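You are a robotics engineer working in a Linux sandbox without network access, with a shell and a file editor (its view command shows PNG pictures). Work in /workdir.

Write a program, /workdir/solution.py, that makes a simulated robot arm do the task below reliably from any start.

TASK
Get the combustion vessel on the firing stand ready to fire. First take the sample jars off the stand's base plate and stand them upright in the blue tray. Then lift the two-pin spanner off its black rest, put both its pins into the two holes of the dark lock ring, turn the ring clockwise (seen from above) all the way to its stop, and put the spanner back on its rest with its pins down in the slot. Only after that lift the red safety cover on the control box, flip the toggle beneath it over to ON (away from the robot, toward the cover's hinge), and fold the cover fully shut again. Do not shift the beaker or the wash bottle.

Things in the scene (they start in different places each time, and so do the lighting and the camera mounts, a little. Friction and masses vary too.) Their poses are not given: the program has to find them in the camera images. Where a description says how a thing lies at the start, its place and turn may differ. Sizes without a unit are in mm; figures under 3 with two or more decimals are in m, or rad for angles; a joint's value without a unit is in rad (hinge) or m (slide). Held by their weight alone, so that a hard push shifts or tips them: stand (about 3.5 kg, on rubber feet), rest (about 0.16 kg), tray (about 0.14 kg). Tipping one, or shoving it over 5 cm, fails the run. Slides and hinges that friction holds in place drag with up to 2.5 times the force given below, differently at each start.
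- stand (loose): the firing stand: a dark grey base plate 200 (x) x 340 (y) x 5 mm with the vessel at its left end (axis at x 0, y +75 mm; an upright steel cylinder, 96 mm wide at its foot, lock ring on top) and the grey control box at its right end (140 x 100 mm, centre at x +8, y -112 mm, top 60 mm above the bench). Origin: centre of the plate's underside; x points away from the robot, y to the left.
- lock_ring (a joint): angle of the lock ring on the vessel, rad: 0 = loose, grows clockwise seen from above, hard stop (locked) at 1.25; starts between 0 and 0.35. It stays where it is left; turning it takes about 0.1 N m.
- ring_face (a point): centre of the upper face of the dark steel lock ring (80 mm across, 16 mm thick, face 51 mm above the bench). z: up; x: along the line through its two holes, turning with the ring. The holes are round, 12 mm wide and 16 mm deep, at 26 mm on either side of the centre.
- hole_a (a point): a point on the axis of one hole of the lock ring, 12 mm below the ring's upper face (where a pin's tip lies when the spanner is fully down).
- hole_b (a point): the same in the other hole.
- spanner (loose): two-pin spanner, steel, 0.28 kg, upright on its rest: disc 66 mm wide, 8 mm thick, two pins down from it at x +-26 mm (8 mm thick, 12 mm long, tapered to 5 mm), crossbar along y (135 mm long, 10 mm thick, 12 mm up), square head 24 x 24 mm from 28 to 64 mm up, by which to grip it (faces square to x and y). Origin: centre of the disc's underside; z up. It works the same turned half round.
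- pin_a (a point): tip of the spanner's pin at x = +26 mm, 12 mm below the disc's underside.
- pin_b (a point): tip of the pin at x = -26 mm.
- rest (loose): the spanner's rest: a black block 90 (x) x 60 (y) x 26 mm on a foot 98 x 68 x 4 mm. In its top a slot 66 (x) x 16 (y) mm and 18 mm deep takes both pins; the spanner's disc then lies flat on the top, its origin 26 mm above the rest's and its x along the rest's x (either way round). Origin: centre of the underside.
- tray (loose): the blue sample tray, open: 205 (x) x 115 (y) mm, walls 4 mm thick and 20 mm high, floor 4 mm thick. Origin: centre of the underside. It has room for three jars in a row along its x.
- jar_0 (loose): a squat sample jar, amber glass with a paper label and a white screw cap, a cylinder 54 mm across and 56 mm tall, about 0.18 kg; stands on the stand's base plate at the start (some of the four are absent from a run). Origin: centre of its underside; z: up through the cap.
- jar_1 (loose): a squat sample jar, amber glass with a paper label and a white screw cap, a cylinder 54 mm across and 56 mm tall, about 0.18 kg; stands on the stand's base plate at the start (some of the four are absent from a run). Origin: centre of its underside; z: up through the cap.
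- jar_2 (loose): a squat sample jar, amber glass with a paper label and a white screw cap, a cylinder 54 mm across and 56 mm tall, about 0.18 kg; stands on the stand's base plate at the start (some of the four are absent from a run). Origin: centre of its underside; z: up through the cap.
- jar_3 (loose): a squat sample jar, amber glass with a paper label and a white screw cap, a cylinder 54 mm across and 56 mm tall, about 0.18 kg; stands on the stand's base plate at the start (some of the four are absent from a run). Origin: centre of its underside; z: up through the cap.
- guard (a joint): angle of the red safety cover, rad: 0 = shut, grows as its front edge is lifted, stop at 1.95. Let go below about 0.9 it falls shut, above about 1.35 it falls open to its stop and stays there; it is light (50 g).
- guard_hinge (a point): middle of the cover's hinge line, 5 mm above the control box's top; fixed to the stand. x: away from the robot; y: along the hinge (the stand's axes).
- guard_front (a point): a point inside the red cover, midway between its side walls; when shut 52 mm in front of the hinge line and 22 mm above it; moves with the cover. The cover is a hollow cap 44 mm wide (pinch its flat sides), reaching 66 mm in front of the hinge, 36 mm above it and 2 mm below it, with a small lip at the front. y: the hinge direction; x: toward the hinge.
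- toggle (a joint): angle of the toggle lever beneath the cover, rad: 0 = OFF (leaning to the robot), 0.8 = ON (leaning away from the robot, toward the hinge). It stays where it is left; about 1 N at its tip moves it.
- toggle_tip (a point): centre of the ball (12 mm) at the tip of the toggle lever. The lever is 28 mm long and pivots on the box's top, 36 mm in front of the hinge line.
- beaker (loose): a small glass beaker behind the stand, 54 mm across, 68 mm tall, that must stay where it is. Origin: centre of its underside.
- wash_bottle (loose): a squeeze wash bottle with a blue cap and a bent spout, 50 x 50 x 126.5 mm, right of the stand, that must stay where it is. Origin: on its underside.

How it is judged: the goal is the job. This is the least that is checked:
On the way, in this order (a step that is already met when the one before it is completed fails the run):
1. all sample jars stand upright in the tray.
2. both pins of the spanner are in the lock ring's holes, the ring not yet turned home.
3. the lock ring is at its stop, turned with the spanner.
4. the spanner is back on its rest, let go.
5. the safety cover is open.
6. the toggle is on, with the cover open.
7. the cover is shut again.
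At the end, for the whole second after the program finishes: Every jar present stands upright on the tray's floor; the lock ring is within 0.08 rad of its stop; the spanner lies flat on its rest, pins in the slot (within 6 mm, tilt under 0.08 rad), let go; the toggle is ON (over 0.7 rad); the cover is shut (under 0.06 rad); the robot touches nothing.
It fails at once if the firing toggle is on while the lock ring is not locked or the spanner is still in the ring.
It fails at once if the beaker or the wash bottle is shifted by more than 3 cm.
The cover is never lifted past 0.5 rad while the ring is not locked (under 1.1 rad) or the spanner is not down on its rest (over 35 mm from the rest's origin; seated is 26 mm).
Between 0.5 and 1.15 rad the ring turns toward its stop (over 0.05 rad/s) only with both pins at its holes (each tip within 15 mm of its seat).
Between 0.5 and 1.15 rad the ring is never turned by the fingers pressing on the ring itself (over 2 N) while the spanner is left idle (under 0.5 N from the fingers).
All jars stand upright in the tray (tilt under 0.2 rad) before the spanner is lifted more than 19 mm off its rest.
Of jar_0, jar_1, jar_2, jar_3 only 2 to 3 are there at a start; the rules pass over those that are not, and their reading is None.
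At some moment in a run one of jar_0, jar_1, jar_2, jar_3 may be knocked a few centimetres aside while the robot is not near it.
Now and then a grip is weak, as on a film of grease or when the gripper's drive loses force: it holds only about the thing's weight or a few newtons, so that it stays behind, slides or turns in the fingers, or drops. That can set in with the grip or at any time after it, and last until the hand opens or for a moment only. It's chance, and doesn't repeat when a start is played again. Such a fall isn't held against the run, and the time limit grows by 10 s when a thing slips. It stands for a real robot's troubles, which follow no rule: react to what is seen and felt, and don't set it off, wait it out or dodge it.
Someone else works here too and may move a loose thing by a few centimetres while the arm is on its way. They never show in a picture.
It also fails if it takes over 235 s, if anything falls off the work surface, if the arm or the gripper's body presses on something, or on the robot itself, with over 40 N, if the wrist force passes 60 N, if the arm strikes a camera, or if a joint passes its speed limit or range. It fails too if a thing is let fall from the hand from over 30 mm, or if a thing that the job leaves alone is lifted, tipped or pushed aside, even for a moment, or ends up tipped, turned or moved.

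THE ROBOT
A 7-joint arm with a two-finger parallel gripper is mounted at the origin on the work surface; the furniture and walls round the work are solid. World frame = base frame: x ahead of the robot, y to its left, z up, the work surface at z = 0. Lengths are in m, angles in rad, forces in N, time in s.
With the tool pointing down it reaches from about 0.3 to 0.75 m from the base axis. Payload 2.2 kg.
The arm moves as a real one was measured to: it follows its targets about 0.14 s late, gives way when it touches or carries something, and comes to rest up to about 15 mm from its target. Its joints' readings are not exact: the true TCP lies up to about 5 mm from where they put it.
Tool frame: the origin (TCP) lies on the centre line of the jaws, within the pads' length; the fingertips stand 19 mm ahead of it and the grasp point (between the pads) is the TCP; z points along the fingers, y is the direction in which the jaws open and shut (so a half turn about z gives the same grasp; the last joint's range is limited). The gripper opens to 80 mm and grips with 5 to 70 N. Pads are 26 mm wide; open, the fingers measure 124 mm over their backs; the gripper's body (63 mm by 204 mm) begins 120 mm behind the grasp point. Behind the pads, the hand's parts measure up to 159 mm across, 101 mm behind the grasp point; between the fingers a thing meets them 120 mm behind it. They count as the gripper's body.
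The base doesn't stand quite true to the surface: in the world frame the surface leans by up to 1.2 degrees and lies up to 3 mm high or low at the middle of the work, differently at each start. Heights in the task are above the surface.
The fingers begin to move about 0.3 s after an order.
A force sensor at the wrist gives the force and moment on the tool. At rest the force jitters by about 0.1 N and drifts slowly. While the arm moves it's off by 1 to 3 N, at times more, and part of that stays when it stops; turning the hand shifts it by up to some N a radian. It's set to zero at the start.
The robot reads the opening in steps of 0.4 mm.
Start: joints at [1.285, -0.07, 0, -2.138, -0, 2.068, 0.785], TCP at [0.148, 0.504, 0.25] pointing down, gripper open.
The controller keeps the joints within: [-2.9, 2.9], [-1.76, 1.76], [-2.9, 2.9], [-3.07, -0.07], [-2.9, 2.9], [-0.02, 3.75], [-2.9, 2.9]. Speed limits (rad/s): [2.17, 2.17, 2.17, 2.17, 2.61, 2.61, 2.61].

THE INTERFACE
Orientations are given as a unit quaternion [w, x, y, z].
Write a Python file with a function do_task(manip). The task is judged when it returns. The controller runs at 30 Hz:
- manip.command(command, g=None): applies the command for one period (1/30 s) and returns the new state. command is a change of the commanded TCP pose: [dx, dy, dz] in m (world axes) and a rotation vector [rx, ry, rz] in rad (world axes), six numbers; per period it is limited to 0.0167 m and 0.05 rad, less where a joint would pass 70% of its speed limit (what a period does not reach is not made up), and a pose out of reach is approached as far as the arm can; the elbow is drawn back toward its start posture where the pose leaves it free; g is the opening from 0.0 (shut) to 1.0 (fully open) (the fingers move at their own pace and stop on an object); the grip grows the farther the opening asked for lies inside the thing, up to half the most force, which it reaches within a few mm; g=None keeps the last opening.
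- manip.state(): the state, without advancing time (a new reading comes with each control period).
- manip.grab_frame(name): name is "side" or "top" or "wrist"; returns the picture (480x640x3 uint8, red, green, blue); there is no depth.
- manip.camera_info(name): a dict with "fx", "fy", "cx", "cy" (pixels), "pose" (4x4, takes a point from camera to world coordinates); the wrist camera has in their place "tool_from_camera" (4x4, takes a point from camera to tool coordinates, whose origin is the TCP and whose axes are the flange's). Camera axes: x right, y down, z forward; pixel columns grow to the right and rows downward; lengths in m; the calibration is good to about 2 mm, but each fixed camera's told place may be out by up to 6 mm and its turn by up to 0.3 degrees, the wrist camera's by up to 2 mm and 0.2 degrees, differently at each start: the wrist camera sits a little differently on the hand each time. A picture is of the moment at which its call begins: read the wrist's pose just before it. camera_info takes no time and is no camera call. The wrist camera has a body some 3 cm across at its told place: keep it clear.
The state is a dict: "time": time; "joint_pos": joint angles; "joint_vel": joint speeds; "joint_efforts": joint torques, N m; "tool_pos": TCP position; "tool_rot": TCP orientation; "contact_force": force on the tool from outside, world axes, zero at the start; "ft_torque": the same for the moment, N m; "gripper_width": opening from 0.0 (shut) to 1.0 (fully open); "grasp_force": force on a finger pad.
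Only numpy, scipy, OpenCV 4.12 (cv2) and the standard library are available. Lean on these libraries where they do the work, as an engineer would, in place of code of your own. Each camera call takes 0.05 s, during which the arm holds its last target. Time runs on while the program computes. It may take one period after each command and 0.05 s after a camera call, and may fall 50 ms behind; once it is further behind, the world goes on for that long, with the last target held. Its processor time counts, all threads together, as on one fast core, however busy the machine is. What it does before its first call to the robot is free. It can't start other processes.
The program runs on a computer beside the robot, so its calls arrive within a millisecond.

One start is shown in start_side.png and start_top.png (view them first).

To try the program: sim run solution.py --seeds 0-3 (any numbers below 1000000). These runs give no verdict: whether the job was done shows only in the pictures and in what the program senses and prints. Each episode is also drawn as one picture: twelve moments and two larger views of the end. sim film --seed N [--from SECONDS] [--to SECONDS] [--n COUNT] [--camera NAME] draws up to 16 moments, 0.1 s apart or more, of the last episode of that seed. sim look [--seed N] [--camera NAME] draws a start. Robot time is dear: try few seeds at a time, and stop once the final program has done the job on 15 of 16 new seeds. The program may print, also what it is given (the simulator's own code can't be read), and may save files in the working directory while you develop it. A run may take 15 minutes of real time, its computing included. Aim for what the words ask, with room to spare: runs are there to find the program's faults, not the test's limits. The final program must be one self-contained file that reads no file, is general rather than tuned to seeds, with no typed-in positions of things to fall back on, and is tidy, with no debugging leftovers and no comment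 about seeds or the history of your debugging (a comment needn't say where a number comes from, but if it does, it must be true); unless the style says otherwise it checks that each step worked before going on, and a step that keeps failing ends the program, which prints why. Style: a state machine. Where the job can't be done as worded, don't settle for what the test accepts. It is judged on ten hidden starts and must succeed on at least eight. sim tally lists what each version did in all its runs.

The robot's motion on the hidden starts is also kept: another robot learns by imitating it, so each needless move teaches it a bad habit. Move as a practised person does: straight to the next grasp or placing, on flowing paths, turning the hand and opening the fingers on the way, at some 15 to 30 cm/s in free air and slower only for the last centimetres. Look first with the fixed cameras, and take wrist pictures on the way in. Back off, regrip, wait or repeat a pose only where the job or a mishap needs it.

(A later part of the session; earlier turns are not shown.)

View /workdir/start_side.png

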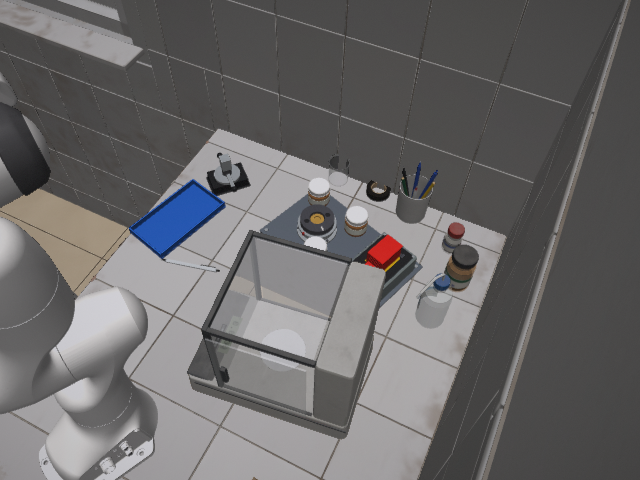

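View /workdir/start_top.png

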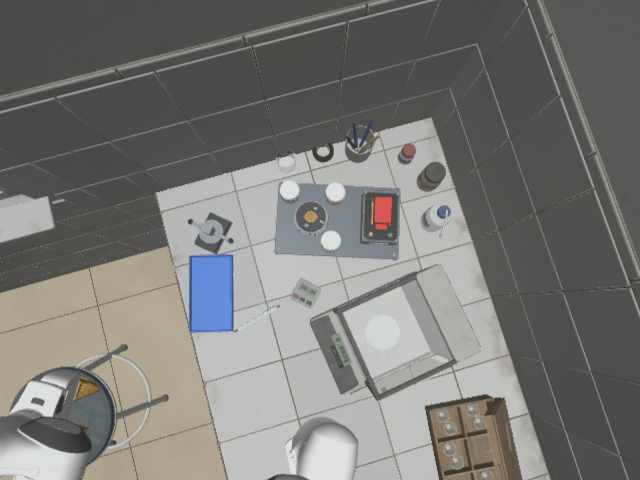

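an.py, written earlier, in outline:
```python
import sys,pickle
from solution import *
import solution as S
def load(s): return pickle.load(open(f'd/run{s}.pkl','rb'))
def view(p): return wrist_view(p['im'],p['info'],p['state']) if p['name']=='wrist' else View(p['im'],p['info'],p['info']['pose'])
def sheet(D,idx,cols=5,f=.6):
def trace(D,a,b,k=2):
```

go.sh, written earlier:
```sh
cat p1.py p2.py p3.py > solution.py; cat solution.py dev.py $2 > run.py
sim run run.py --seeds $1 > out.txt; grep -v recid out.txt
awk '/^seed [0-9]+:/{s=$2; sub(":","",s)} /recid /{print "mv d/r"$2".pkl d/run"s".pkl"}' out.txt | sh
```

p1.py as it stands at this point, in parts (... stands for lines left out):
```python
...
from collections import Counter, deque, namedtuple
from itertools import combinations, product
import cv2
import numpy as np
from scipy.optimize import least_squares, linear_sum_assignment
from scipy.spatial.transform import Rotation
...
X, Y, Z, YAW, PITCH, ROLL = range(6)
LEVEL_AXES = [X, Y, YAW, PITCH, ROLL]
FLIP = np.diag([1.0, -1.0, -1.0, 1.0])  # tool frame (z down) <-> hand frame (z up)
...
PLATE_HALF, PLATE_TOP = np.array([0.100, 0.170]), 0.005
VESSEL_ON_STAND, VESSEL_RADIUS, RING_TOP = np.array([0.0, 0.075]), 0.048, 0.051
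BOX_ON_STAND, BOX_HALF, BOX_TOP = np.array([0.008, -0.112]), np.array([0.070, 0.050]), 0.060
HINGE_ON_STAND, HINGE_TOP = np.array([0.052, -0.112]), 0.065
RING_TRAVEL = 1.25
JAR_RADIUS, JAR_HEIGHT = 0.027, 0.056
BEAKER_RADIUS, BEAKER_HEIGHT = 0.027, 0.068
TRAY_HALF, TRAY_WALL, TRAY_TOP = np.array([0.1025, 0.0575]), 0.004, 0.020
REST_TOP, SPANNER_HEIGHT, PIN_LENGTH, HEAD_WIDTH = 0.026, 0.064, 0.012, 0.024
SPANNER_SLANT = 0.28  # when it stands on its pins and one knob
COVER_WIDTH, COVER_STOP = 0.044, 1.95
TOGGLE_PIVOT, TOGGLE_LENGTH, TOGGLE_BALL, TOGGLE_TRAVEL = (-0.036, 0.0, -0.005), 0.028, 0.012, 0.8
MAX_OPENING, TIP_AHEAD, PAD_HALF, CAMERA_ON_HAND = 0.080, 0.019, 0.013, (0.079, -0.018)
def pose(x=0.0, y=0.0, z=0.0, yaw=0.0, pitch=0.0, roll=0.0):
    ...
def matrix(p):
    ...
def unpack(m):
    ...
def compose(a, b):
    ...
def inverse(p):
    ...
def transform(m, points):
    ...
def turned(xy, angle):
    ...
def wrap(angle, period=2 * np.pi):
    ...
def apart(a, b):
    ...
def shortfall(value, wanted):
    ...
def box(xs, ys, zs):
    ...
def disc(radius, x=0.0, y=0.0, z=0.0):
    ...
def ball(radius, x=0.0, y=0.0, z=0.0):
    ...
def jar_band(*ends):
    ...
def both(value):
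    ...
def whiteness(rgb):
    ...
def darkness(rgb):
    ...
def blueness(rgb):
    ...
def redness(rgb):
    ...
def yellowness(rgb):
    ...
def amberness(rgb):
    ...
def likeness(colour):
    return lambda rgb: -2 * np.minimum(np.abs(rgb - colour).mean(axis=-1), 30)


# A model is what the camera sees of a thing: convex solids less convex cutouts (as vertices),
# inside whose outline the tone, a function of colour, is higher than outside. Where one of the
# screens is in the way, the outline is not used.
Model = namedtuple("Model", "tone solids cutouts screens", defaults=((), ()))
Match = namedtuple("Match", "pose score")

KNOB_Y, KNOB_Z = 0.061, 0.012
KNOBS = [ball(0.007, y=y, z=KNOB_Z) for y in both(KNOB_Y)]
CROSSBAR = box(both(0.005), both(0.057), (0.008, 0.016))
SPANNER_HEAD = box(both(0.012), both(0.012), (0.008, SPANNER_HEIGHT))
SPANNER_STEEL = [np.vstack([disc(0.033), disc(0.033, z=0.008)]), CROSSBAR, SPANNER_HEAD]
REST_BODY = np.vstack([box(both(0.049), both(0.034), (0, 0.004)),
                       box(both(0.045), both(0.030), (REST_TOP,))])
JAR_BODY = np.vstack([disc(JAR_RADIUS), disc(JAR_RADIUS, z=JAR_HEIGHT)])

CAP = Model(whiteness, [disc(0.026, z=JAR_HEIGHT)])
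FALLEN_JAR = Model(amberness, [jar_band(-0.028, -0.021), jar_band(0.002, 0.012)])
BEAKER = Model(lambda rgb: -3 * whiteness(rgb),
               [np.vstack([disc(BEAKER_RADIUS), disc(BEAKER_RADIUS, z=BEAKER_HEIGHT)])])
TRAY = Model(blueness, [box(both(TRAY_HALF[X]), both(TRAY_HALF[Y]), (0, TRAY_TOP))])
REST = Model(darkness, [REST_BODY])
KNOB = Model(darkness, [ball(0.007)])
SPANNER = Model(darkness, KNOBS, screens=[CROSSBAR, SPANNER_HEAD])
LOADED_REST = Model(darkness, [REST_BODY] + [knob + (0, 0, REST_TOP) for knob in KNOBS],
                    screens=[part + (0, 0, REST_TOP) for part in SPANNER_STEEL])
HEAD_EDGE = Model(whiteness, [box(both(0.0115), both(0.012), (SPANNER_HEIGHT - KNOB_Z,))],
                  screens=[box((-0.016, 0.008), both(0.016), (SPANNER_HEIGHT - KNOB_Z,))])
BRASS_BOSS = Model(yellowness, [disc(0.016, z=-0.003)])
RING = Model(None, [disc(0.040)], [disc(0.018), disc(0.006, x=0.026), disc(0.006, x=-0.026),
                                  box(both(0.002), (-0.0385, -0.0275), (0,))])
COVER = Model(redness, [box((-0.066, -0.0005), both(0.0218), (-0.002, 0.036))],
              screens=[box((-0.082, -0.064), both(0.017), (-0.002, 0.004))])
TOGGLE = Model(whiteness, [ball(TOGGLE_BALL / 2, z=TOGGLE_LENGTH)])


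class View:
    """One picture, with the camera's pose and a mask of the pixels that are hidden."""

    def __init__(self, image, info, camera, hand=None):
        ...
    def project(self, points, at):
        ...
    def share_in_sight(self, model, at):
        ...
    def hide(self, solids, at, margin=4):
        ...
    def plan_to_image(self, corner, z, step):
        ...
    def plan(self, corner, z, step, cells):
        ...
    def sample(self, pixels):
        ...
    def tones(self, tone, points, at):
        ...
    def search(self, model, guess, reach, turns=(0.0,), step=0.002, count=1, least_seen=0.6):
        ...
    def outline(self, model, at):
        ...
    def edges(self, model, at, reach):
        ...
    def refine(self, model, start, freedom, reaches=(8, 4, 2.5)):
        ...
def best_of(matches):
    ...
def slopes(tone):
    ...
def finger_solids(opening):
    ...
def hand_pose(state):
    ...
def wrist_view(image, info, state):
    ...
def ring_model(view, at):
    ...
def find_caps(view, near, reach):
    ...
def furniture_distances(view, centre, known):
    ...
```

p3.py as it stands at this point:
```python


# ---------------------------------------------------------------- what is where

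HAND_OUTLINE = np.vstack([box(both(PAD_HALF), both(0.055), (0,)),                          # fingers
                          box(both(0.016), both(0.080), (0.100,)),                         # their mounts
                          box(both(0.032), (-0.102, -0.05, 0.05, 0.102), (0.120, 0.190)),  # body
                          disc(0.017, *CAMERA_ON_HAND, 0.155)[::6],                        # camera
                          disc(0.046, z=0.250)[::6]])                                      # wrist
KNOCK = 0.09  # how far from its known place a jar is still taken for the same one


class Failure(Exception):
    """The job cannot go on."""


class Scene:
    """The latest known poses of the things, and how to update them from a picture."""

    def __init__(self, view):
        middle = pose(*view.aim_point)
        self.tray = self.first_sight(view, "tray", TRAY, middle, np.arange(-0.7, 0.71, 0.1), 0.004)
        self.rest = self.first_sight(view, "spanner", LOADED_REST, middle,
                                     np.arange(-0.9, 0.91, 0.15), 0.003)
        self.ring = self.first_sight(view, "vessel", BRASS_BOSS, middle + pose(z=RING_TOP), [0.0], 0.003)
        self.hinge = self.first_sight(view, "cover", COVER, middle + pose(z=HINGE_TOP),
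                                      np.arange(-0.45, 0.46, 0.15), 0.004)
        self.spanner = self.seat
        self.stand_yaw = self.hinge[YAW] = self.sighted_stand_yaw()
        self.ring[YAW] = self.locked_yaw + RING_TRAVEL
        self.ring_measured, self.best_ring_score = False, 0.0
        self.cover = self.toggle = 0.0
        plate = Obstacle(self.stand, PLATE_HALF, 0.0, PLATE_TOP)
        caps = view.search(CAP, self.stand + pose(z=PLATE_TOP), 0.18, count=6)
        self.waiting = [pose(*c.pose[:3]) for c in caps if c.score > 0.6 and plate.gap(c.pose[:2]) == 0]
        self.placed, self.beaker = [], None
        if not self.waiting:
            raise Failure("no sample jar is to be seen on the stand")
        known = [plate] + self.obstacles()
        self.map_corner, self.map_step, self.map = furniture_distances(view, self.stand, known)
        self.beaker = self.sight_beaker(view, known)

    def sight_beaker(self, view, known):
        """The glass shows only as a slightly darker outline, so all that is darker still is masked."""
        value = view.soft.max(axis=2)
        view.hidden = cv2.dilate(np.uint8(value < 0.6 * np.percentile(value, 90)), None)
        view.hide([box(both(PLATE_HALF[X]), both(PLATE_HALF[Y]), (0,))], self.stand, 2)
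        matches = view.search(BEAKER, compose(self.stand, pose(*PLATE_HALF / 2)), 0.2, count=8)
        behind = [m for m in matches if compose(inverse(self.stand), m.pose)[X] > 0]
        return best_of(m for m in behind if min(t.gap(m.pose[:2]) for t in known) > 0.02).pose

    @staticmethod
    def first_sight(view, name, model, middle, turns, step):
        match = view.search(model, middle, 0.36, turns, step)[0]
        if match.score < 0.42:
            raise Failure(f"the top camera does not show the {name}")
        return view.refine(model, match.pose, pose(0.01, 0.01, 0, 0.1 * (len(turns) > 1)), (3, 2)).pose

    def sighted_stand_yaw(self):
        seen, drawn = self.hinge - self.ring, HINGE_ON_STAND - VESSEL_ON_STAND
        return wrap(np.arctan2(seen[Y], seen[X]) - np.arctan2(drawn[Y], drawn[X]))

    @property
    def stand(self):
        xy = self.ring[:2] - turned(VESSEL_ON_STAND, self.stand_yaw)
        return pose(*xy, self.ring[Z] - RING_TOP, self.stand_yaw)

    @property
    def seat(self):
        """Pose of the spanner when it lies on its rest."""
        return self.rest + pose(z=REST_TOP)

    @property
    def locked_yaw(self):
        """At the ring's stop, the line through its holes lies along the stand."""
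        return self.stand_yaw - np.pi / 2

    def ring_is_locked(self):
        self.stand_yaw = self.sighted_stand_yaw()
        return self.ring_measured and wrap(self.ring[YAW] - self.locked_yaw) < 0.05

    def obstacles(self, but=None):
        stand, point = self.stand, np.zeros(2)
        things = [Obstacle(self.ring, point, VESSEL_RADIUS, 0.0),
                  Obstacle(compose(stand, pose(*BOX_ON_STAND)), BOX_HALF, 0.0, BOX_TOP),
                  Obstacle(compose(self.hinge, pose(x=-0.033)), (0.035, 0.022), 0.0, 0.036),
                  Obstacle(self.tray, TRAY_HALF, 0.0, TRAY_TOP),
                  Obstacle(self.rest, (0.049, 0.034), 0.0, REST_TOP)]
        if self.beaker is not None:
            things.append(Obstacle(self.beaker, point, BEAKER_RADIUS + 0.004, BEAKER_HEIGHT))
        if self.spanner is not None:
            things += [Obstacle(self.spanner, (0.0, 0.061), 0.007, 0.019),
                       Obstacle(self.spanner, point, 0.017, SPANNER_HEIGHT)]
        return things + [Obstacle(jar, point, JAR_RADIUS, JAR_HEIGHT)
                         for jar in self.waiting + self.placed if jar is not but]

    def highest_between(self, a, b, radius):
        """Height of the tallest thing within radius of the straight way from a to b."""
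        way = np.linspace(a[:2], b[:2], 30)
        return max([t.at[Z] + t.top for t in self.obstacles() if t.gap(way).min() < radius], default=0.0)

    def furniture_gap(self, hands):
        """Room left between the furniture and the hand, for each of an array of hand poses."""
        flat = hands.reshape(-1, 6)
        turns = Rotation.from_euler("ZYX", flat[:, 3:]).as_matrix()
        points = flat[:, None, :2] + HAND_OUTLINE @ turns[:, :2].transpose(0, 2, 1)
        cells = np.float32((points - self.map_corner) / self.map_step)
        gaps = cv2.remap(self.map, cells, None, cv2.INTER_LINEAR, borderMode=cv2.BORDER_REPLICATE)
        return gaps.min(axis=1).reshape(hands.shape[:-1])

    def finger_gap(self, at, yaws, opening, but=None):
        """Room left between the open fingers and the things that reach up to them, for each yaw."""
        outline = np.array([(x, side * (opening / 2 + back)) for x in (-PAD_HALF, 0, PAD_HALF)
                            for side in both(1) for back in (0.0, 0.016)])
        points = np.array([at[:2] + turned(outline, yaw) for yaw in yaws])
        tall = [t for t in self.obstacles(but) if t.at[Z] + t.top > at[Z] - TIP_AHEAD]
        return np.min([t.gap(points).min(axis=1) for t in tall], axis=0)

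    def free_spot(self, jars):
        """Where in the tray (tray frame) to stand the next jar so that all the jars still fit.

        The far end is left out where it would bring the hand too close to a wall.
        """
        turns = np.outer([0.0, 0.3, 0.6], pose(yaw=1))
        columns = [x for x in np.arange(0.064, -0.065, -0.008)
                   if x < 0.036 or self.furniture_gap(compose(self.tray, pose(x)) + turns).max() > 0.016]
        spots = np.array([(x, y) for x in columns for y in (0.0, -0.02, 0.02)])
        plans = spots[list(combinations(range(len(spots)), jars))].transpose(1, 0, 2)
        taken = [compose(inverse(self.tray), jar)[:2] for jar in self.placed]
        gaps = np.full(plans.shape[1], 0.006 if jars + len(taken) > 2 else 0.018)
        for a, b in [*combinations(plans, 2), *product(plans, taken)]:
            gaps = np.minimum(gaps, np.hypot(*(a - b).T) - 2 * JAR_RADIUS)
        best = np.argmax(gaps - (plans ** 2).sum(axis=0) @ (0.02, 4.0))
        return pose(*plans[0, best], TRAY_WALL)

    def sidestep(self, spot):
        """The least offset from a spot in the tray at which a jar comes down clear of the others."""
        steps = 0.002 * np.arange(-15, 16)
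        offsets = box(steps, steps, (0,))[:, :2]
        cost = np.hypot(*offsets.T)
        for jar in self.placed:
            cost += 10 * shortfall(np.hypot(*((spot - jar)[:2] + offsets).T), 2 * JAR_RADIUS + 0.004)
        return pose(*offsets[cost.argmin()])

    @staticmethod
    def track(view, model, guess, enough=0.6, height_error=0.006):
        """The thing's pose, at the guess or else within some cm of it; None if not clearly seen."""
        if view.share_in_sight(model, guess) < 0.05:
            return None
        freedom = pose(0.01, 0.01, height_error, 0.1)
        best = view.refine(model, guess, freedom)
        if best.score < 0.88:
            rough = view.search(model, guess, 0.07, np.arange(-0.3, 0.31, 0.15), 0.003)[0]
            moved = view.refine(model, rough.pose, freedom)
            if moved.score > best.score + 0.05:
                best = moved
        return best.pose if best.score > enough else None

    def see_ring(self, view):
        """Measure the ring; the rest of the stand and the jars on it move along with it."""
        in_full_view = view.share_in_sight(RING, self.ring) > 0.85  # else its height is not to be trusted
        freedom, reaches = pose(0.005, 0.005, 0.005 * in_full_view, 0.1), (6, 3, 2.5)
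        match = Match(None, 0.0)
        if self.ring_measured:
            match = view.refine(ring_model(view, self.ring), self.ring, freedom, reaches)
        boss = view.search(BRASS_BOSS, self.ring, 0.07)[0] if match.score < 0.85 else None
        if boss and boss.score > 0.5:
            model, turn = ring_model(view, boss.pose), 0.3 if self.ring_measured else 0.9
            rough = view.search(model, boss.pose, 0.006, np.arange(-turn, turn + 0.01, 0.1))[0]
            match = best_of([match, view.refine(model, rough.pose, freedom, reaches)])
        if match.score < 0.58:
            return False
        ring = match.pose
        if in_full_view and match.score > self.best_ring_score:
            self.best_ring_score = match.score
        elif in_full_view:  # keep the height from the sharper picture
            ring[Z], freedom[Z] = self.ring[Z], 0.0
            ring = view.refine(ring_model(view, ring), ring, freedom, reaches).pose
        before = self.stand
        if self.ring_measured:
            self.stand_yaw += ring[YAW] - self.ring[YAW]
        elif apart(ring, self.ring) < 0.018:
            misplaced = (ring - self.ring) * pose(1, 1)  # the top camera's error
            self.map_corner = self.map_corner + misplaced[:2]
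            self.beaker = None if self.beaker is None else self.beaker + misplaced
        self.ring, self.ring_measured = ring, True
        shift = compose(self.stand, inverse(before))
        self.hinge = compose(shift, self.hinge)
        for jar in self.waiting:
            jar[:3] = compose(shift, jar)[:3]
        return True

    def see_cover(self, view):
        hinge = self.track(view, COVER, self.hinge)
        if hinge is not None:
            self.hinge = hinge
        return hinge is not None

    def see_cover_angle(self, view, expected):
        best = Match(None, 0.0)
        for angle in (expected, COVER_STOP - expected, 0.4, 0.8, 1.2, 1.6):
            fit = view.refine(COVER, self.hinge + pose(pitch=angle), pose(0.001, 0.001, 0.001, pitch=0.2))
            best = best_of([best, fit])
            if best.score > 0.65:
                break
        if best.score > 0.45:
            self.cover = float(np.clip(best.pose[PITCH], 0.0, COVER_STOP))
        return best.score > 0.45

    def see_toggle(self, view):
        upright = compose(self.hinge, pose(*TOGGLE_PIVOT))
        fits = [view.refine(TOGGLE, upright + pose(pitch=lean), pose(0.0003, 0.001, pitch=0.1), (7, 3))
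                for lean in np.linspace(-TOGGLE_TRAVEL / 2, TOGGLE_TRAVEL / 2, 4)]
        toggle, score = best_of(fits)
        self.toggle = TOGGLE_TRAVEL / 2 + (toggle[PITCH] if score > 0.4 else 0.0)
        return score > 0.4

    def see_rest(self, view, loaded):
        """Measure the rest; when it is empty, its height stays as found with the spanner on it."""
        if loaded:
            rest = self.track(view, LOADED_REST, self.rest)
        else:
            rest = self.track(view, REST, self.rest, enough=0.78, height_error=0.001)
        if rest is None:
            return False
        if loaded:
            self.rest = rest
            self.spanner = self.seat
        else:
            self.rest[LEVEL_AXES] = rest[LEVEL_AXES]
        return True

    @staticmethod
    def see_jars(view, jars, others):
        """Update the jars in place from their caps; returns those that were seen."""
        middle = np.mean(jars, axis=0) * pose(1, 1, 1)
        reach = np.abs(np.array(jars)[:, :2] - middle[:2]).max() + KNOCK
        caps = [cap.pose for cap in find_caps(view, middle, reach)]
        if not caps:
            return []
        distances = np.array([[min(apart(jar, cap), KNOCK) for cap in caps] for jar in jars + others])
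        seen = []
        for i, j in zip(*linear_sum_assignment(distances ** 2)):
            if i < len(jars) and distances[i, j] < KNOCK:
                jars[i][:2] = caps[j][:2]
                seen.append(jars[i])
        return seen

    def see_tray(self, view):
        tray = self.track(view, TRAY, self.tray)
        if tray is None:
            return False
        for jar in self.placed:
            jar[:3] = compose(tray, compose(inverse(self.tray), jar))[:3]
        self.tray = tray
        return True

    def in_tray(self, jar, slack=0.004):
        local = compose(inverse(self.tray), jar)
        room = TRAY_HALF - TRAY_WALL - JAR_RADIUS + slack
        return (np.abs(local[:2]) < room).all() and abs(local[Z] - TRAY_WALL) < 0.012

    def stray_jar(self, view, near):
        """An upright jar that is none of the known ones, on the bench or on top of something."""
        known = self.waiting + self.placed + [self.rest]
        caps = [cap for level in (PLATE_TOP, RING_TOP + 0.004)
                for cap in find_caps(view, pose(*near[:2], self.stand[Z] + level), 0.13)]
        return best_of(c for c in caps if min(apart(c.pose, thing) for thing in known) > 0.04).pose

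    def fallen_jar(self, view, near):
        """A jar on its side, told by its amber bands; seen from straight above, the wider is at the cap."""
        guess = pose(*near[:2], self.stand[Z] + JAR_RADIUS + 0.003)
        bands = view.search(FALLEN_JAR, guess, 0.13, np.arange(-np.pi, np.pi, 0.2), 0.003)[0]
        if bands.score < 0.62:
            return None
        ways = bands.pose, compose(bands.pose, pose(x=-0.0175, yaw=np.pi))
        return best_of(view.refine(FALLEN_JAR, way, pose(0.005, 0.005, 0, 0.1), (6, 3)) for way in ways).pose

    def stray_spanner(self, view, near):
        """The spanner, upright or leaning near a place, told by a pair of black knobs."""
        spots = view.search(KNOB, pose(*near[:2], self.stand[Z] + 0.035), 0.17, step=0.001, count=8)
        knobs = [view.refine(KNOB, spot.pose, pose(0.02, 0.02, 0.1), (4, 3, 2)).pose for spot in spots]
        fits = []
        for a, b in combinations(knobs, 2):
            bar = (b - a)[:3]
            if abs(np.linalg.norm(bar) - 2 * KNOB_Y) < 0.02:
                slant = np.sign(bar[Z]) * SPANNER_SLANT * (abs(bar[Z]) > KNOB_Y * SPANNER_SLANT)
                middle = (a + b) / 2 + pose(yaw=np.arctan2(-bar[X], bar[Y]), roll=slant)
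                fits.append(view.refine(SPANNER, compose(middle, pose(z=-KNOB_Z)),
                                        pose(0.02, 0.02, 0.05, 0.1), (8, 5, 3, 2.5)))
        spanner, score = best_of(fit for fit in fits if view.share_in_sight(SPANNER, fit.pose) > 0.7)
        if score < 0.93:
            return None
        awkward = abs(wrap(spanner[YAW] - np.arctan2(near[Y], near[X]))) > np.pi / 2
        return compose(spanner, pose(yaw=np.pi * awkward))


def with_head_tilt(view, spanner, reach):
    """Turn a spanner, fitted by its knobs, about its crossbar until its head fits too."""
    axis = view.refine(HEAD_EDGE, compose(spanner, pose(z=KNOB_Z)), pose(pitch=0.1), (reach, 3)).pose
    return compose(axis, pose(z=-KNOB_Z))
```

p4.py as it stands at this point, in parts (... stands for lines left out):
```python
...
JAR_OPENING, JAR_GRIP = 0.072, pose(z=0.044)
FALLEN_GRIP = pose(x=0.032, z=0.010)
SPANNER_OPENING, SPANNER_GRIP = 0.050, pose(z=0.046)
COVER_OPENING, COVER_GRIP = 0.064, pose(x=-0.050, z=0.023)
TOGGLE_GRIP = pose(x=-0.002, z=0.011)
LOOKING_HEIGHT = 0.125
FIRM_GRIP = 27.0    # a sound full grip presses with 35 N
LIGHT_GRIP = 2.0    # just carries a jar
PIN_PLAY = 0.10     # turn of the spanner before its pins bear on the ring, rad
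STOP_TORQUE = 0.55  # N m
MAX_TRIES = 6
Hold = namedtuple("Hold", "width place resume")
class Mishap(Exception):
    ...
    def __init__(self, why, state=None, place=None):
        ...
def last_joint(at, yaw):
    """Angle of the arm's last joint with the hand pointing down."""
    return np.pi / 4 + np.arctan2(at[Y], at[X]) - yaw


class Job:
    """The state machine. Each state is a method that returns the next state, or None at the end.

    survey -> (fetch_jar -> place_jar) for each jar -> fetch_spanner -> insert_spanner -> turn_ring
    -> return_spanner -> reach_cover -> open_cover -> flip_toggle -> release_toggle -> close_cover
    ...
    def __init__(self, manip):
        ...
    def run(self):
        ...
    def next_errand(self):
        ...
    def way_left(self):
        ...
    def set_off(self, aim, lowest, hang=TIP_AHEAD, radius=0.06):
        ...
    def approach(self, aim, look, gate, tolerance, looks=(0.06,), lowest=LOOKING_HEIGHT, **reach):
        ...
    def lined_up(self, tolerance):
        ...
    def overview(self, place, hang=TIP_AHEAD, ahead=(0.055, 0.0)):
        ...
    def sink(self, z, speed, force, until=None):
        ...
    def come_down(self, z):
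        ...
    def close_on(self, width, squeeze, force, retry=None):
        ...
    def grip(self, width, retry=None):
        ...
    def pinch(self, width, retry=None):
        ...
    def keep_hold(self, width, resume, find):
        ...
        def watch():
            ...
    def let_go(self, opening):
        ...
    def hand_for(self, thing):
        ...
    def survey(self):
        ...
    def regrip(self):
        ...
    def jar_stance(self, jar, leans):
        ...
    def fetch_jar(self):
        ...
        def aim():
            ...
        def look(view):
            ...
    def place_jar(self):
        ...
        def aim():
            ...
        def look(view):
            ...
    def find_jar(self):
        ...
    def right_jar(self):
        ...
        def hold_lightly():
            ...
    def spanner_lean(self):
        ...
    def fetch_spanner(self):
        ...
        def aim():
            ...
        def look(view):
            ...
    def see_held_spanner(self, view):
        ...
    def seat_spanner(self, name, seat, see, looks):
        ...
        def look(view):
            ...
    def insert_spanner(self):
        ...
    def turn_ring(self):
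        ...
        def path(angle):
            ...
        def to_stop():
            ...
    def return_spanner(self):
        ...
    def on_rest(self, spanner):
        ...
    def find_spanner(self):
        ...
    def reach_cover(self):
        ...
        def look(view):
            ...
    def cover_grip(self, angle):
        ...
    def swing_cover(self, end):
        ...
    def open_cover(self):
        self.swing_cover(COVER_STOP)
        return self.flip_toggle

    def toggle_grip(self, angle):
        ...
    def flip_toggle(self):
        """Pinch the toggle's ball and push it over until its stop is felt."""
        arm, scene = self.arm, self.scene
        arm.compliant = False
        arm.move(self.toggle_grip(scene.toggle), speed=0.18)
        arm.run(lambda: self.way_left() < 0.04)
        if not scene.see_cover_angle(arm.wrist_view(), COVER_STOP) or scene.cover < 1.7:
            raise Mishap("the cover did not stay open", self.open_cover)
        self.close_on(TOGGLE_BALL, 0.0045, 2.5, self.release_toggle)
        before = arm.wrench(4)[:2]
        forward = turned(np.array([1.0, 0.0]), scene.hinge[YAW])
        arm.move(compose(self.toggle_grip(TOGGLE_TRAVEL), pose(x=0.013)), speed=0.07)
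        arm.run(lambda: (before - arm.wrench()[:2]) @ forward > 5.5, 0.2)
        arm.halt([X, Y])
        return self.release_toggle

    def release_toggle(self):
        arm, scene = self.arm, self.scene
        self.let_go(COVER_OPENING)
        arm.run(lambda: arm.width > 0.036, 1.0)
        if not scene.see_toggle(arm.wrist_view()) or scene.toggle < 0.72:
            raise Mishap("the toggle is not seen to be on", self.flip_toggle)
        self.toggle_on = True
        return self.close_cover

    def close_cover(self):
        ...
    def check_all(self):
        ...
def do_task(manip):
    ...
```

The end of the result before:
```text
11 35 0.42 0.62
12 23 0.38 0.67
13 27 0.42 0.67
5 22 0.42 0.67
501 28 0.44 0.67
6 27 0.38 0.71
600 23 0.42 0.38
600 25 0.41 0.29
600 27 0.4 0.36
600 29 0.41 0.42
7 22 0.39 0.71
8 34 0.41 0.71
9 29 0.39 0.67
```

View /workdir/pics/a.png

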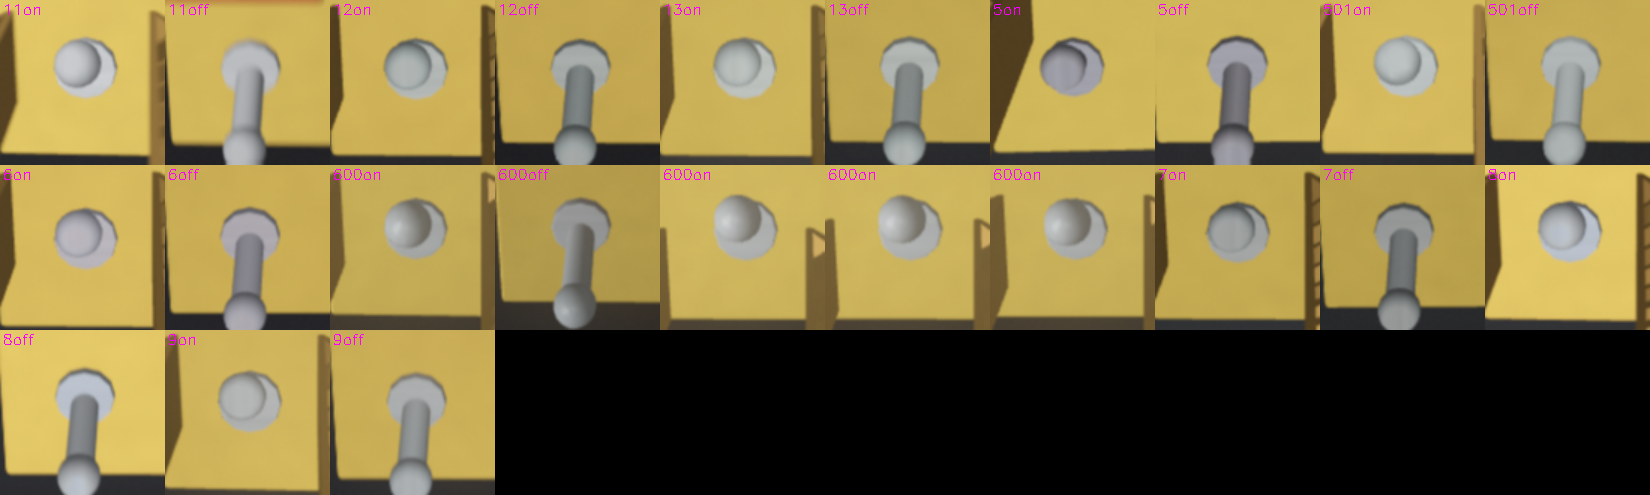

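```bash
cd /workdir && sed -n 260,335p p1.py; cat > t_tog2.py <<'E'
from an import *
T=pickle.load(open('d/tog.pk','rb'))
def greyness(rgb): return 200*np.clip((rgb[...,2]+1)/(rgb[...,0]+1),.55,.85)
for r,z in ((.009,.003),(.0095,.002),(.01,0.002)):
  M=Model(greyness,[ball(TOGGLE_BALL/2,z=TOGGLE_LENGTH),ball(r,z=z),np.vstack([disc(.004),disc(.004,z=TOGGLE_LENGTH)])])
  print(r,z)
  for s,k,im,info,st,up in T:
    v=wrist_view(im,info,st)
    fits=[v.refine(M,up+pose(pitch=l),pose(.0003,.001,pitch=.1),(7,3)) for l in np.linspace(-.4,.4,4)]
    print(s,k,' '.join('%5.2f/%.2f'%(f.pose[4]+.4,f.score) for f in fits))
E
python3 t_tog2.py
```

```text
    def outline(self, model, at):
        """Points along the model's outline (model frame) and their normals in the picture."""
        points, normals = [], []
        for parts, sign in ((model.solids, 1), (model.cutouts, -1)):
            for part in parts:
                pixels = self.project(part, at)
                order = cv2.convexHull(np.float32(pixels), returnPoints=False)[:, 0]
                order = np.r_[order, order[0]]
                sides = np.diff(pixels[order], axis=0)
                lengths = np.hypot(*sides.T) + 1e-9
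                ends = np.r_[0, lengths.cumsum()]
                n = int(np.clip(ends[-1] / 4, 24, 100))
                along = (np.arange(n) + 0.5) * ends[-1] / n
                i = np.searchsorted(ends, along) - 1
                share = ((along - ends[i]) / lengths[i])[:, None]
                points.append(part[order[i]] * (1 - share) + part[order[i + 1]] * share)
                normals.append(sign * np.c_[sides[i, 1], -sides[i, 0]] / lengths[i, None])
        points, normals = np.vstack(points), np.vstack(normals)
        for screen in model.screens:
            hull = cv2.convexHull(np.float32(self.project(screen, at)))
            clear = [cv2.pointPolygonTest(hull, p, True) < -2 for p in self.project(points, at).tolist()]
            points, normals = points[clear], normals[clear]
        return points, normals

    def edges(self, model, at, reach):
        """Outline points, their normals, whether in sight, and the offset (px) to a clear edge."""
        points, normals = self.outline(model, at)
        if not len(points):
            return points, normals, np.zeros(0, bool), np.zeros(0)
        offsets = np.arange(-reach - 1, reach + 1.1, 0.5)
        lines = self.project(points, at)[:, None] + offsets[:, None] * normals[:, None]
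        rgb, seen = self.sample(lines)
        tone = model.tone(rgb)
        fall, offsets = tone[:, :-3] - tone[:, 3:], offsets[:-3] + 0.75
        middle = fall[:, 1:-1]
        peaks = (middle >= fall[:, :-2]) & (middle > fall[:, 2:]) & (middle > 6)
        merit = peaks * np.minimum(middle, 40) * np.exp(-(offsets[1:-1] / reach) ** 2)
        rows, i = np.arange(len(points)), merit.argmax(axis=1)
        a, b, c = (fall[rows, i + k] for k in range(3))
        found = offsets[i + 1] + 0.25 * (a - c) / np.minimum(a - 2 * b + c, -1e-3)
        found[merit.max(axis=1) <= 0] = np.nan
        return points, normals, seen.all(axis=1), found

    def refine(self, model, start, freedom, reaches=(8, 4, 2.5)):
        """Fit the outline to the picture's edges.

        freedom is the expected error of each element of the start pose (0: fixed). The score is
        the share of the outline in sight that lies on an edge, marked down if little is in sight.
        """
        free = np.flatnonzero(freedom)
        basis = np.diag(freedom)[free]
        change = np.zeros(len(free))
        for reach in reaches:
            at = start + change @ basis
            points, normals, seen, found = self.edges(model, at, reach)
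            good = seen & np.isfinite(found)
            if good.sum() < 8:
                return Match(start, 0.0)
            points, normals = points[good], normals[good]
            moved = [self.project(points, at + 0.01 * b) for b in basis]
            rates = 100 * ((moved - self.project(points, at)) * normals).sum(axis=2).T
            system = np.vstack([rates, np.eye(len(free))])
            wanted = np.r_[found[good] + rates @ change, np.zeros(len(free))]
            fit = least_squares(lambda c: system @ c - wanted, change, lambda c: system.copy(),
                                loss="soft_l1", f_scale=reach / 8, max_nfev=8)
            change = fit.x
        on_edge = np.abs(fit.fun[:len(points)]) < 1.6
        return Match(start + change @ basis, on_edge.sum() / max(seen.sum(), 0.3 * len(seen)))


def best_of(matches):
    return max(matches, key=lambda match: match.score, default=Match(None, 0.0))


def slopes(tone):
    return np.dstack([cv2.Sobel(tone, cv2.CV_32F, 1, 0, scale=0.125),
0.009 0.003
11 on  0.29/0.34  0.51/0.38  0.60/0.45  0.80/0.49
11 off  0.01/0.52  0.18/0.43  0.56/0.29  0.86/0.30
12 on  0.01/0.33  0.44/0.38  0.55/0.44  0.85/0.50
12 off -0.00/0.46  0.22/0.44  0.52/0.33  0.88/0.37
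13 on  0.21/0.34  0.53/0.38  0.57/0.45  0.86/0.50
13 off  0.03/0.45  0.15/0.45  0.50/0.35  0.83/0.39
5 on  0.02/0.29  0.25/0.28  0.56/0.31  0.83/0.41
5 off  0.01/0.49  0.14/0.47  0.50/0.33  0.82/0.35
501 on  0.01/0.37  0.32/0.39  0.55/0.42  0.80/0.49
501 off  0.04/0.47  0.18/0.45  0.50/0.38  0.81/0.37
6 on  0.00/0.35  0.17/0.34  0.69/0.50  0.88/0.51
6 off  0.01/0.49  0.22/0.43  0.59/0.35  0.94/0.30
600 on  0.04/0.32  0.36/0.40  0.69/0.46  0.78/0.50
600 off  0.01/0.56  0.02/0.54  0.51/0.31  0.78/0.37
600 on  0.11/0.29  0.33/0.31  0.53/0.37  0.84/0.46
600 on -0.00/0.30  0.41/0.34  0.54/0.37  0.75/0.40
600 on  0.09/0.32  0.56/0.39  0.53/0.37  0.76/0.47
7 on  0.14/0.29  0.42/0.34  0.58/0.41  0.84/0.49
7 off -0.01/0.45  0.11/0.45  0.49/0.33  0.88/0.34
8 on  0.01/0.35  0.33/0.37  0.63/0.44  0.80/0.48
8 off  0.01/0.51  0.14/0.48  0.55/0.35  0.86/0.39
9 on  0.10/0.34  0.22/0.33  0.69/0.49  0.88/0.51
9 off  0.01/0.51  0.22/0.41  0.58/0.34  0.96/0.33
0.0095 0.002
11 on  0.02/0.24  0.31/0.23  0.60/0.32  0.82/0.37
11 off  0.03/0.41  0.19/0.35  0.53/0.26  0.83/0.23
12 on  0.01/0.19  0.29/0.20  0.60/0.29  0.83/0.38
12 off  0.10/0.40  0.29/0.37  0.54/0.21  0.82/0.21
13 on  0.02/0.21  0.39/0.23  0.59/0.30  0.84/0.37
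13 off  0.12/0.40  0.21/0.39  0.52/0.29  0.86/0.28
5 on  0.03/0.23  0.27/0.23  0.52/0.24  0.81/0.33
5 off  0.10/0.44  0.22/0.39  0.50/0.25  0.79/0.20
501 on  0.06/0.23  0.36/0.27  0.54/0.25  0.81/0.37
501 off  0.11/0.43  0.22/0.38  0.55/0.33  0.84/0.31
6 on -0.03/0.23  0.07/0.24  0.66/0.32  0.85/0.37
6 off -0.01/0.33  0.22/0.31  0.55/0.19  0.92/0.23
600 on  0.04/0.21  0.30/0.24  0.70/0.21  0.80/0.30
600 off  0.10/0.48  0.11/0.48  0.55/0.29  0.82/0.30
600 on  0.00/0.27  0.27/0.28  0.52/0.35  0.82/0.44
600 on  0.00/0.25  0.31/0.30  0.54/0.33  0.75/0.38
600 on  0.00/0.24  0.28/0.23  0.56/0.21  0.76/0.33
7 on -0.02/0.22  0.31/0.12  0.61/0.24  0.80/0.32
7 off  0.08/0.41  0.19/0.39  0.50/0.25  0.84/0.19
8 on  0.03/0.22  0.31/0.25  0.63/0.30  0.81/0.38
8 off  0.11/0.44  0.19/0.33  0.52/0.22  0.80/0.27
9 on -0.01/0.25  0.25/0.24  0.66/0.32  0.85/0.37
9 off -0.00/0.36  0.22/0.32  0.58/0.21  0.92/0.25
0.01 0.002
11 on -0.02/0.18  0.25/0.20  0.60/0.25  0.78/0.27
11 off -0.00/0.34  0.20/0.28  0.48/0.24  0.79/0.14
12 on -0.04/0.15  0.54/0.14  0.64/0.26  0.79/0.29
12 off  0.14/0.36  0.22/0.27  0.45/0.24  0.79/0.21
13 on -0.00/0.16  0.30/0.12  0.61/0.24  0.79/0.27
13 off  0.15/0.36  0.26/0.33  0.47/0.25  0.79/0.18
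5 on -0.03/0.19  0.20/0.19  0.52/0.20  0.79/0.29
5 off  0.14/0.39  0.26/0.39  0.51/0.22  0.80/0.14
501 on -0.02/0.19  0.24/0.22  0.59/0.20  0.82/0.19
501 off  0.15/0.38  0.25/0.33  0.52/0.30  0.80/0.16
6 on  0.02/0.15  0.26/0.16  0.63/0.29  0.82/0.29
6 off -0.03/0.33  0.19/0.29  0.53/0.17  0.87/0.18
600 on  0.01/0.17  0.28/0.17  0.75/0.27  0.84/0.27
600 off  0.13/0.45  0.15/0.47  0.57/0.26  0.85/0.24
600 on -0.00/0.22  0.26/0.22  0.55/0.32  0.82/0.27
600 on  0.04/0.21  0.27/0.22  0.55/0.28  0.81/0.27
600 on  0.07/0.18  0.39/0.21  0.56/0.20  0.81/0.25
7 on -0.03/0.16  0.28/0.12  0.56/0.16  0.77/0.29
7 off  0.13/0.35  0.25/0.26  0.47/0.24  0.77/0.20
8 on  0.01/0.18  0.27/0.20  0.61/0.23  0.79/0.26
8 off  0.15/0.39  0.14/0.31  0.48/0.23  0.76/0.18
9 on  0.02/0.15  0.27/0.18  0.63/0.30  0.82/0.30
9 off -0.02/0.33  0.19/0.29  0.47/0.20  0.87/0.21
```

```bash
cd /workdir && cat > t_tog2.py <<'E'
from an import *
T=pickle.load(open('d/tog.pk','rb'))
for k0,g in ((0,1),(.25,1.5),(.5,2)):
  M=Model(lambda rgb:g*(k0*rgb[...,2]-rgb[...,0]),[ball(TOGGLE_BALL/2,z=TOGGLE_LENGTH)])
  print(k0)
  for s,k,im,info,st,up in T:
    v=wrist_view(im,info,st)
    fits=[v.refine(M,up+pose(pitch=l),pose(.0003,.001,pitch=.1),(7,3)) for l in np.linspace(-.4,.4,4)]
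    print(s,k,' '.join('%5.2f/%.2f'%(f.pose[4]+.4,f.score) for f in fits))
E
python3 t_tog2.py
```

```text
0
11 on  0.00/0.00  0.27/0.00  0.53/0.00  0.83/0.96
11 off -0.02/0.50  0.27/0.00  0.51/0.33  0.82/0.29
12 on  0.00/0.00  0.27/0.00  0.53/0.00  0.81/1.00
12 off -0.01/0.42  0.27/0.00  0.51/0.38  0.73/0.42
13 on  0.00/0.00  0.27/0.00  0.53/0.00  0.85/0.96
13 off  0.05/0.46  0.24/0.21  0.54/0.29  0.74/0.46
5 on  0.00/0.00  0.27/0.00  0.53/0.00  0.85/0.92
5 off  0.05/0.62  0.22/0.15  0.53/0.38  0.76/0.38
501 on  0.00/0.00  0.27/0.00  0.53/0.00  0.85/0.96
501 off  0.06/0.45  0.25/0.12  0.57/0.42  0.76/0.38
6 on  0.00/0.00  0.27/0.00  0.53/0.00  0.80/0.96
6 off -0.05/0.50  0.27/0.00  0.51/0.38  0.88/0.46
600 on  0.00/0.00  0.27/0.00  0.53/0.00  0.88/0.88
600 off  0.12/0.38  0.12/0.42  0.58/0.33  0.80/0.42
600 on  0.00/0.00  0.27/0.00  0.53/0.00  0.88/0.79
600 on  0.00/0.00  0.27/0.00  0.53/0.00  0.88/0.88
600 on  0.00/0.00  0.27/0.00  0.53/0.00  0.88/0.88
7 on  0.00/0.00  0.27/0.00  0.53/0.00  0.83/0.92
7 off  0.03/0.46  0.24/0.17  0.53/0.38  0.75/0.46
8 on  0.00/0.00  0.27/0.00  0.53/0.00  0.85/0.92
8 off  0.01/0.61  0.27/0.00  0.51/0.42  0.75/0.42
9 on  0.00/0.00  0.27/0.00  0.53/0.00  0.81/0.96
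9 off -0.06/0.55  0.22/0.17  0.49/0.33  0.80/0.21
0.25
11 on  0.00/0.00  0.27/0.00  0.53/0.00  0.83/1.00
11 off -0.00/0.69  0.27/0.00  0.50/0.38  0.83/0.29
12 on  0.00/0.00  0.27/0.00  0.53/0.00  0.81/0.96
12 off -0.01/0.46  0.36/0.25  0.51/0.42  0.76/0.29
13 on  0.00/0.00  0.27/0.00  0.53/0.00  0.84/0.96
13 off  0.05/0.46  0.35/0.29  0.55/0.46  0.75/0.46
5 on  0.00/0.00  0.27/0.00  0.53/0.00  0.85/0.88
5 off  0.06/0.56  0.22/0.15  0.53/0.38  0.76/0.42
501 on  0.00/0.00  0.27/0.00  0.53/0.00  0.85/0.96
501 off  0.06/0.45  0.25/0.12  0.57/0.46  0.76/0.42
6 on  0.00/0.00  0.27/0.00  0.53/0.00  0.80/0.92
6 off -0.06/0.50  0.36/0.33  0.51/0.38  0.87/0.42
600 on  0.00/0.00  0.27/0.00  0.53/0.00  0.88/0.83
600 off  0.12/0.38  0.27/0.00  0.55/0.29  0.80/0.42
600 on  0.00/0.00  0.27/0.00  0.53/0.00  0.88/0.83
600 on  0.00/0.00  0.27/0.00  0.53/0.00  0.88/0.88
600 on  0.00/0.00  0.27/0.00  0.53/0.00  0.88/0.83
7 on  0.00/0.00  0.27/0.00  0.53/0.00  0.83/0.88
7 off  0.03/0.46  0.27/0.00  0.53/0.42  0.75/0.46
8 on  0.00/0.00  0.27/0.00  0.53/0.00  0.85/0.88
8 off  0.01/0.61  0.36/0.25  0.52/0.38  0.75/0.42
9 on  0.00/0.00  0.27/0.00  0.53/0.00  0.80/0.88
9 off -0.06/0.55  0.27/0.00  0.49/0.38  0.87/0.46
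0.5
11 on  0.00/0.00  0.27/0.00  0.53/0.00  0.83/0.96
11 off -0.01/0.62  0.27/0.00  0.51/0.38  0.81/0.29
12 on  0.00/0.00  0.27/0.00  0.53/0.00  0.81/0.92
12 off -0.01/0.46  0.27/0.00  0.51/0.42  0.76/0.29
13 on  0.00/0.00  0.27/0.00  0.53/0.00  0.84/0.83
13 off  0.05/0.46  0.34/0.12  0.55/0.38  0.75/0.46
5 on  0.00/0.00  0.27/0.00  0.53/0.00  0.85/0.83
5 off  0.05/0.62  0.27/0.00  0.53/0.38  0.76/0.42
501 on  0.00/0.00  0.27/0.00  0.53/0.00  0.85/0.96
501 off  0.06/0.50  0.24/0.12  0.57/0.42  0.74/0.46
6 on  0.00/0.00  0.27/0.00  0.53/0.00  0.80/0.92
6 off -0.06/0.50  0.35/0.25  0.50/0.38  0.87/0.42
600 on  0.00/0.00  0.27/0.00  0.53/0.00  0.88/0.79
600 off  0.12/0.42  0.22/0.21  0.56/0.21  0.80/0.38
600 on  0.00/0.00  0.27/0.00  0.53/0.00  0.88/0.79
600 on  0.00/0.00  0.27/0.00  0.53/0.00  0.88/0.84
600 on  0.00/0.00  0.27/0.00  0.53/0.00  0.88/0.83
7 on  0.00/0.00  0.27/0.00  0.53/0.00  0.83/0.88
7 off  0.02/0.46  0.27/0.00  0.53/0.42  0.75/0.46
8 on  0.00/0.00  0.27/0.00  0.53/0.00  0.85/0.83
8 off  0.02/0.61  0.27/0.00  0.52/0.42  0.75/0.42
9 on  0.00/0.00  0.27/0.00  0.53/0.00  0.80/0.88
9 off -0.07/0.55  0.27/0.00  0.49/0.38  0.80/0.25
```

```bash
cd /workdir && python3 - <<'E'
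import re
s=open('p1.py').read()
s=s.replace("TOGGLE = Model(whiteness, [ball","TOGGLE = Model(lambda rgb: -rgb[..., 0], [ball")
open('p1.py','w').write(s)
s=open('p3.py').read()
s=s.replace('''    def see_toggle(self, view):
''','''    def see_toggle(self, view):
        """Find the ball against the yellow plate; at OFF it hangs over the plate's edge."""
''').replace("TOGGLE_TRAVEL / 2, TOGGLE_TRAVEL / 2, 4)]","TOGGLE_TRAVEL / 2, TOGGLE_TRAVEL / 2, 5)]")
s=s.replace('''        self.toggle = TOGGLE_TRAVEL / 2 + (toggle[PITCH] if score > 0.4 else 0.0)
        return score > 0.4
''','''        self.toggle = TOGGLE_TRAVEL / 2 + toggle[PITCH] if score > 0.6 else 0.0
''')
open('p3.py','w').write(s)
s=open('p4.py').read()
s=s.replace('''        if not scene.see_toggle(arm.wrist_view()) or scene.toggle < 0.72:
''','''        scene.see_toggle(arm.wrist_view())
        if scene.toggle < 0.72:
''')
open('p4.py','w').write(s)
E
cat > ht.py <<'E'

# hook: the first push of the toggle lets go early
_n={'t0':None,'done':False}
def HOOK(s,g):
    a=s.job.arm
    if s.name=='flip_toggle' and not _n['done'] and (_n['t0'] is not None or (a.compliant and a.state['grasp_force']>2)):
        if _n['t0'] is None: _n['t0']=a.time
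        if a.time-_n['t0']>0.15: return 0.3
    if s.name=='release_toggle': _n['done']=True
    return g
E
sh go.sh 600 ht.py; python3 an.py 600 | grep -E "TOGGLE|toggle"
```

```text
seed 600: ran (47.61 s, 0.47 s of it while the program computed)
  peaks (forces smoothed over 0.04 s; joint_speed as a share of its limit): {'wrist_N': 9.77, 'joint_speed': 0.44}; upsets: ['jar_2 knocked at 18.3 s']
  printed:
    39.1 s, release_toggle: the toggle is not seen to be on
    46.0 s: ready to fire
    end 46.1
seed 600 drawn, picture: /workdir/pics/film_118_600.png
1 run
36.08 flip_toggle
38.60 release_toggle
39.12 flip_toggle
41.00 release_toggle
23 39.1 TOGGLE [ 599.6 -134.3   57.1   38.1 -400.     0. ] 0.00
23 39.1 TOGGLE [ 599.6 -134.4   57.1   38.1 -169.8    0. ] 0.75
23 39.1 TOGGLE [ 599.6 -134.8   57.1   38.1  -39.8    0. ] 0.21
23 39.1 TOGGLE [ 599.6 -134.4   57.1   38.1  257.9    0. ] 0.33
23 39.1 TOGGLE [ 599.6 -134.1   57.1   38.1  445.7    0. ] 0.42
25 41.6 TOGGLE [ 599.6 -134.3   57.1   38.1 -400.     0. ] 0.00
25 41.6 TOGGLE [ 599.6 -134.3   57.1   38.1 -200.     0. ] 0.00
25 41.6 TOGGLE [ 599.6 -134.3   57.1   38.1    0.     0. ] 0.00
25 41.6 TOGGLE [ 599.6 -134.3   57.1   38.1  200.     0. ] 0.00
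25 41.6 TOGGLE [ 599.7 -134.2   57.1   38.1  477.     0. ] 0.88
```

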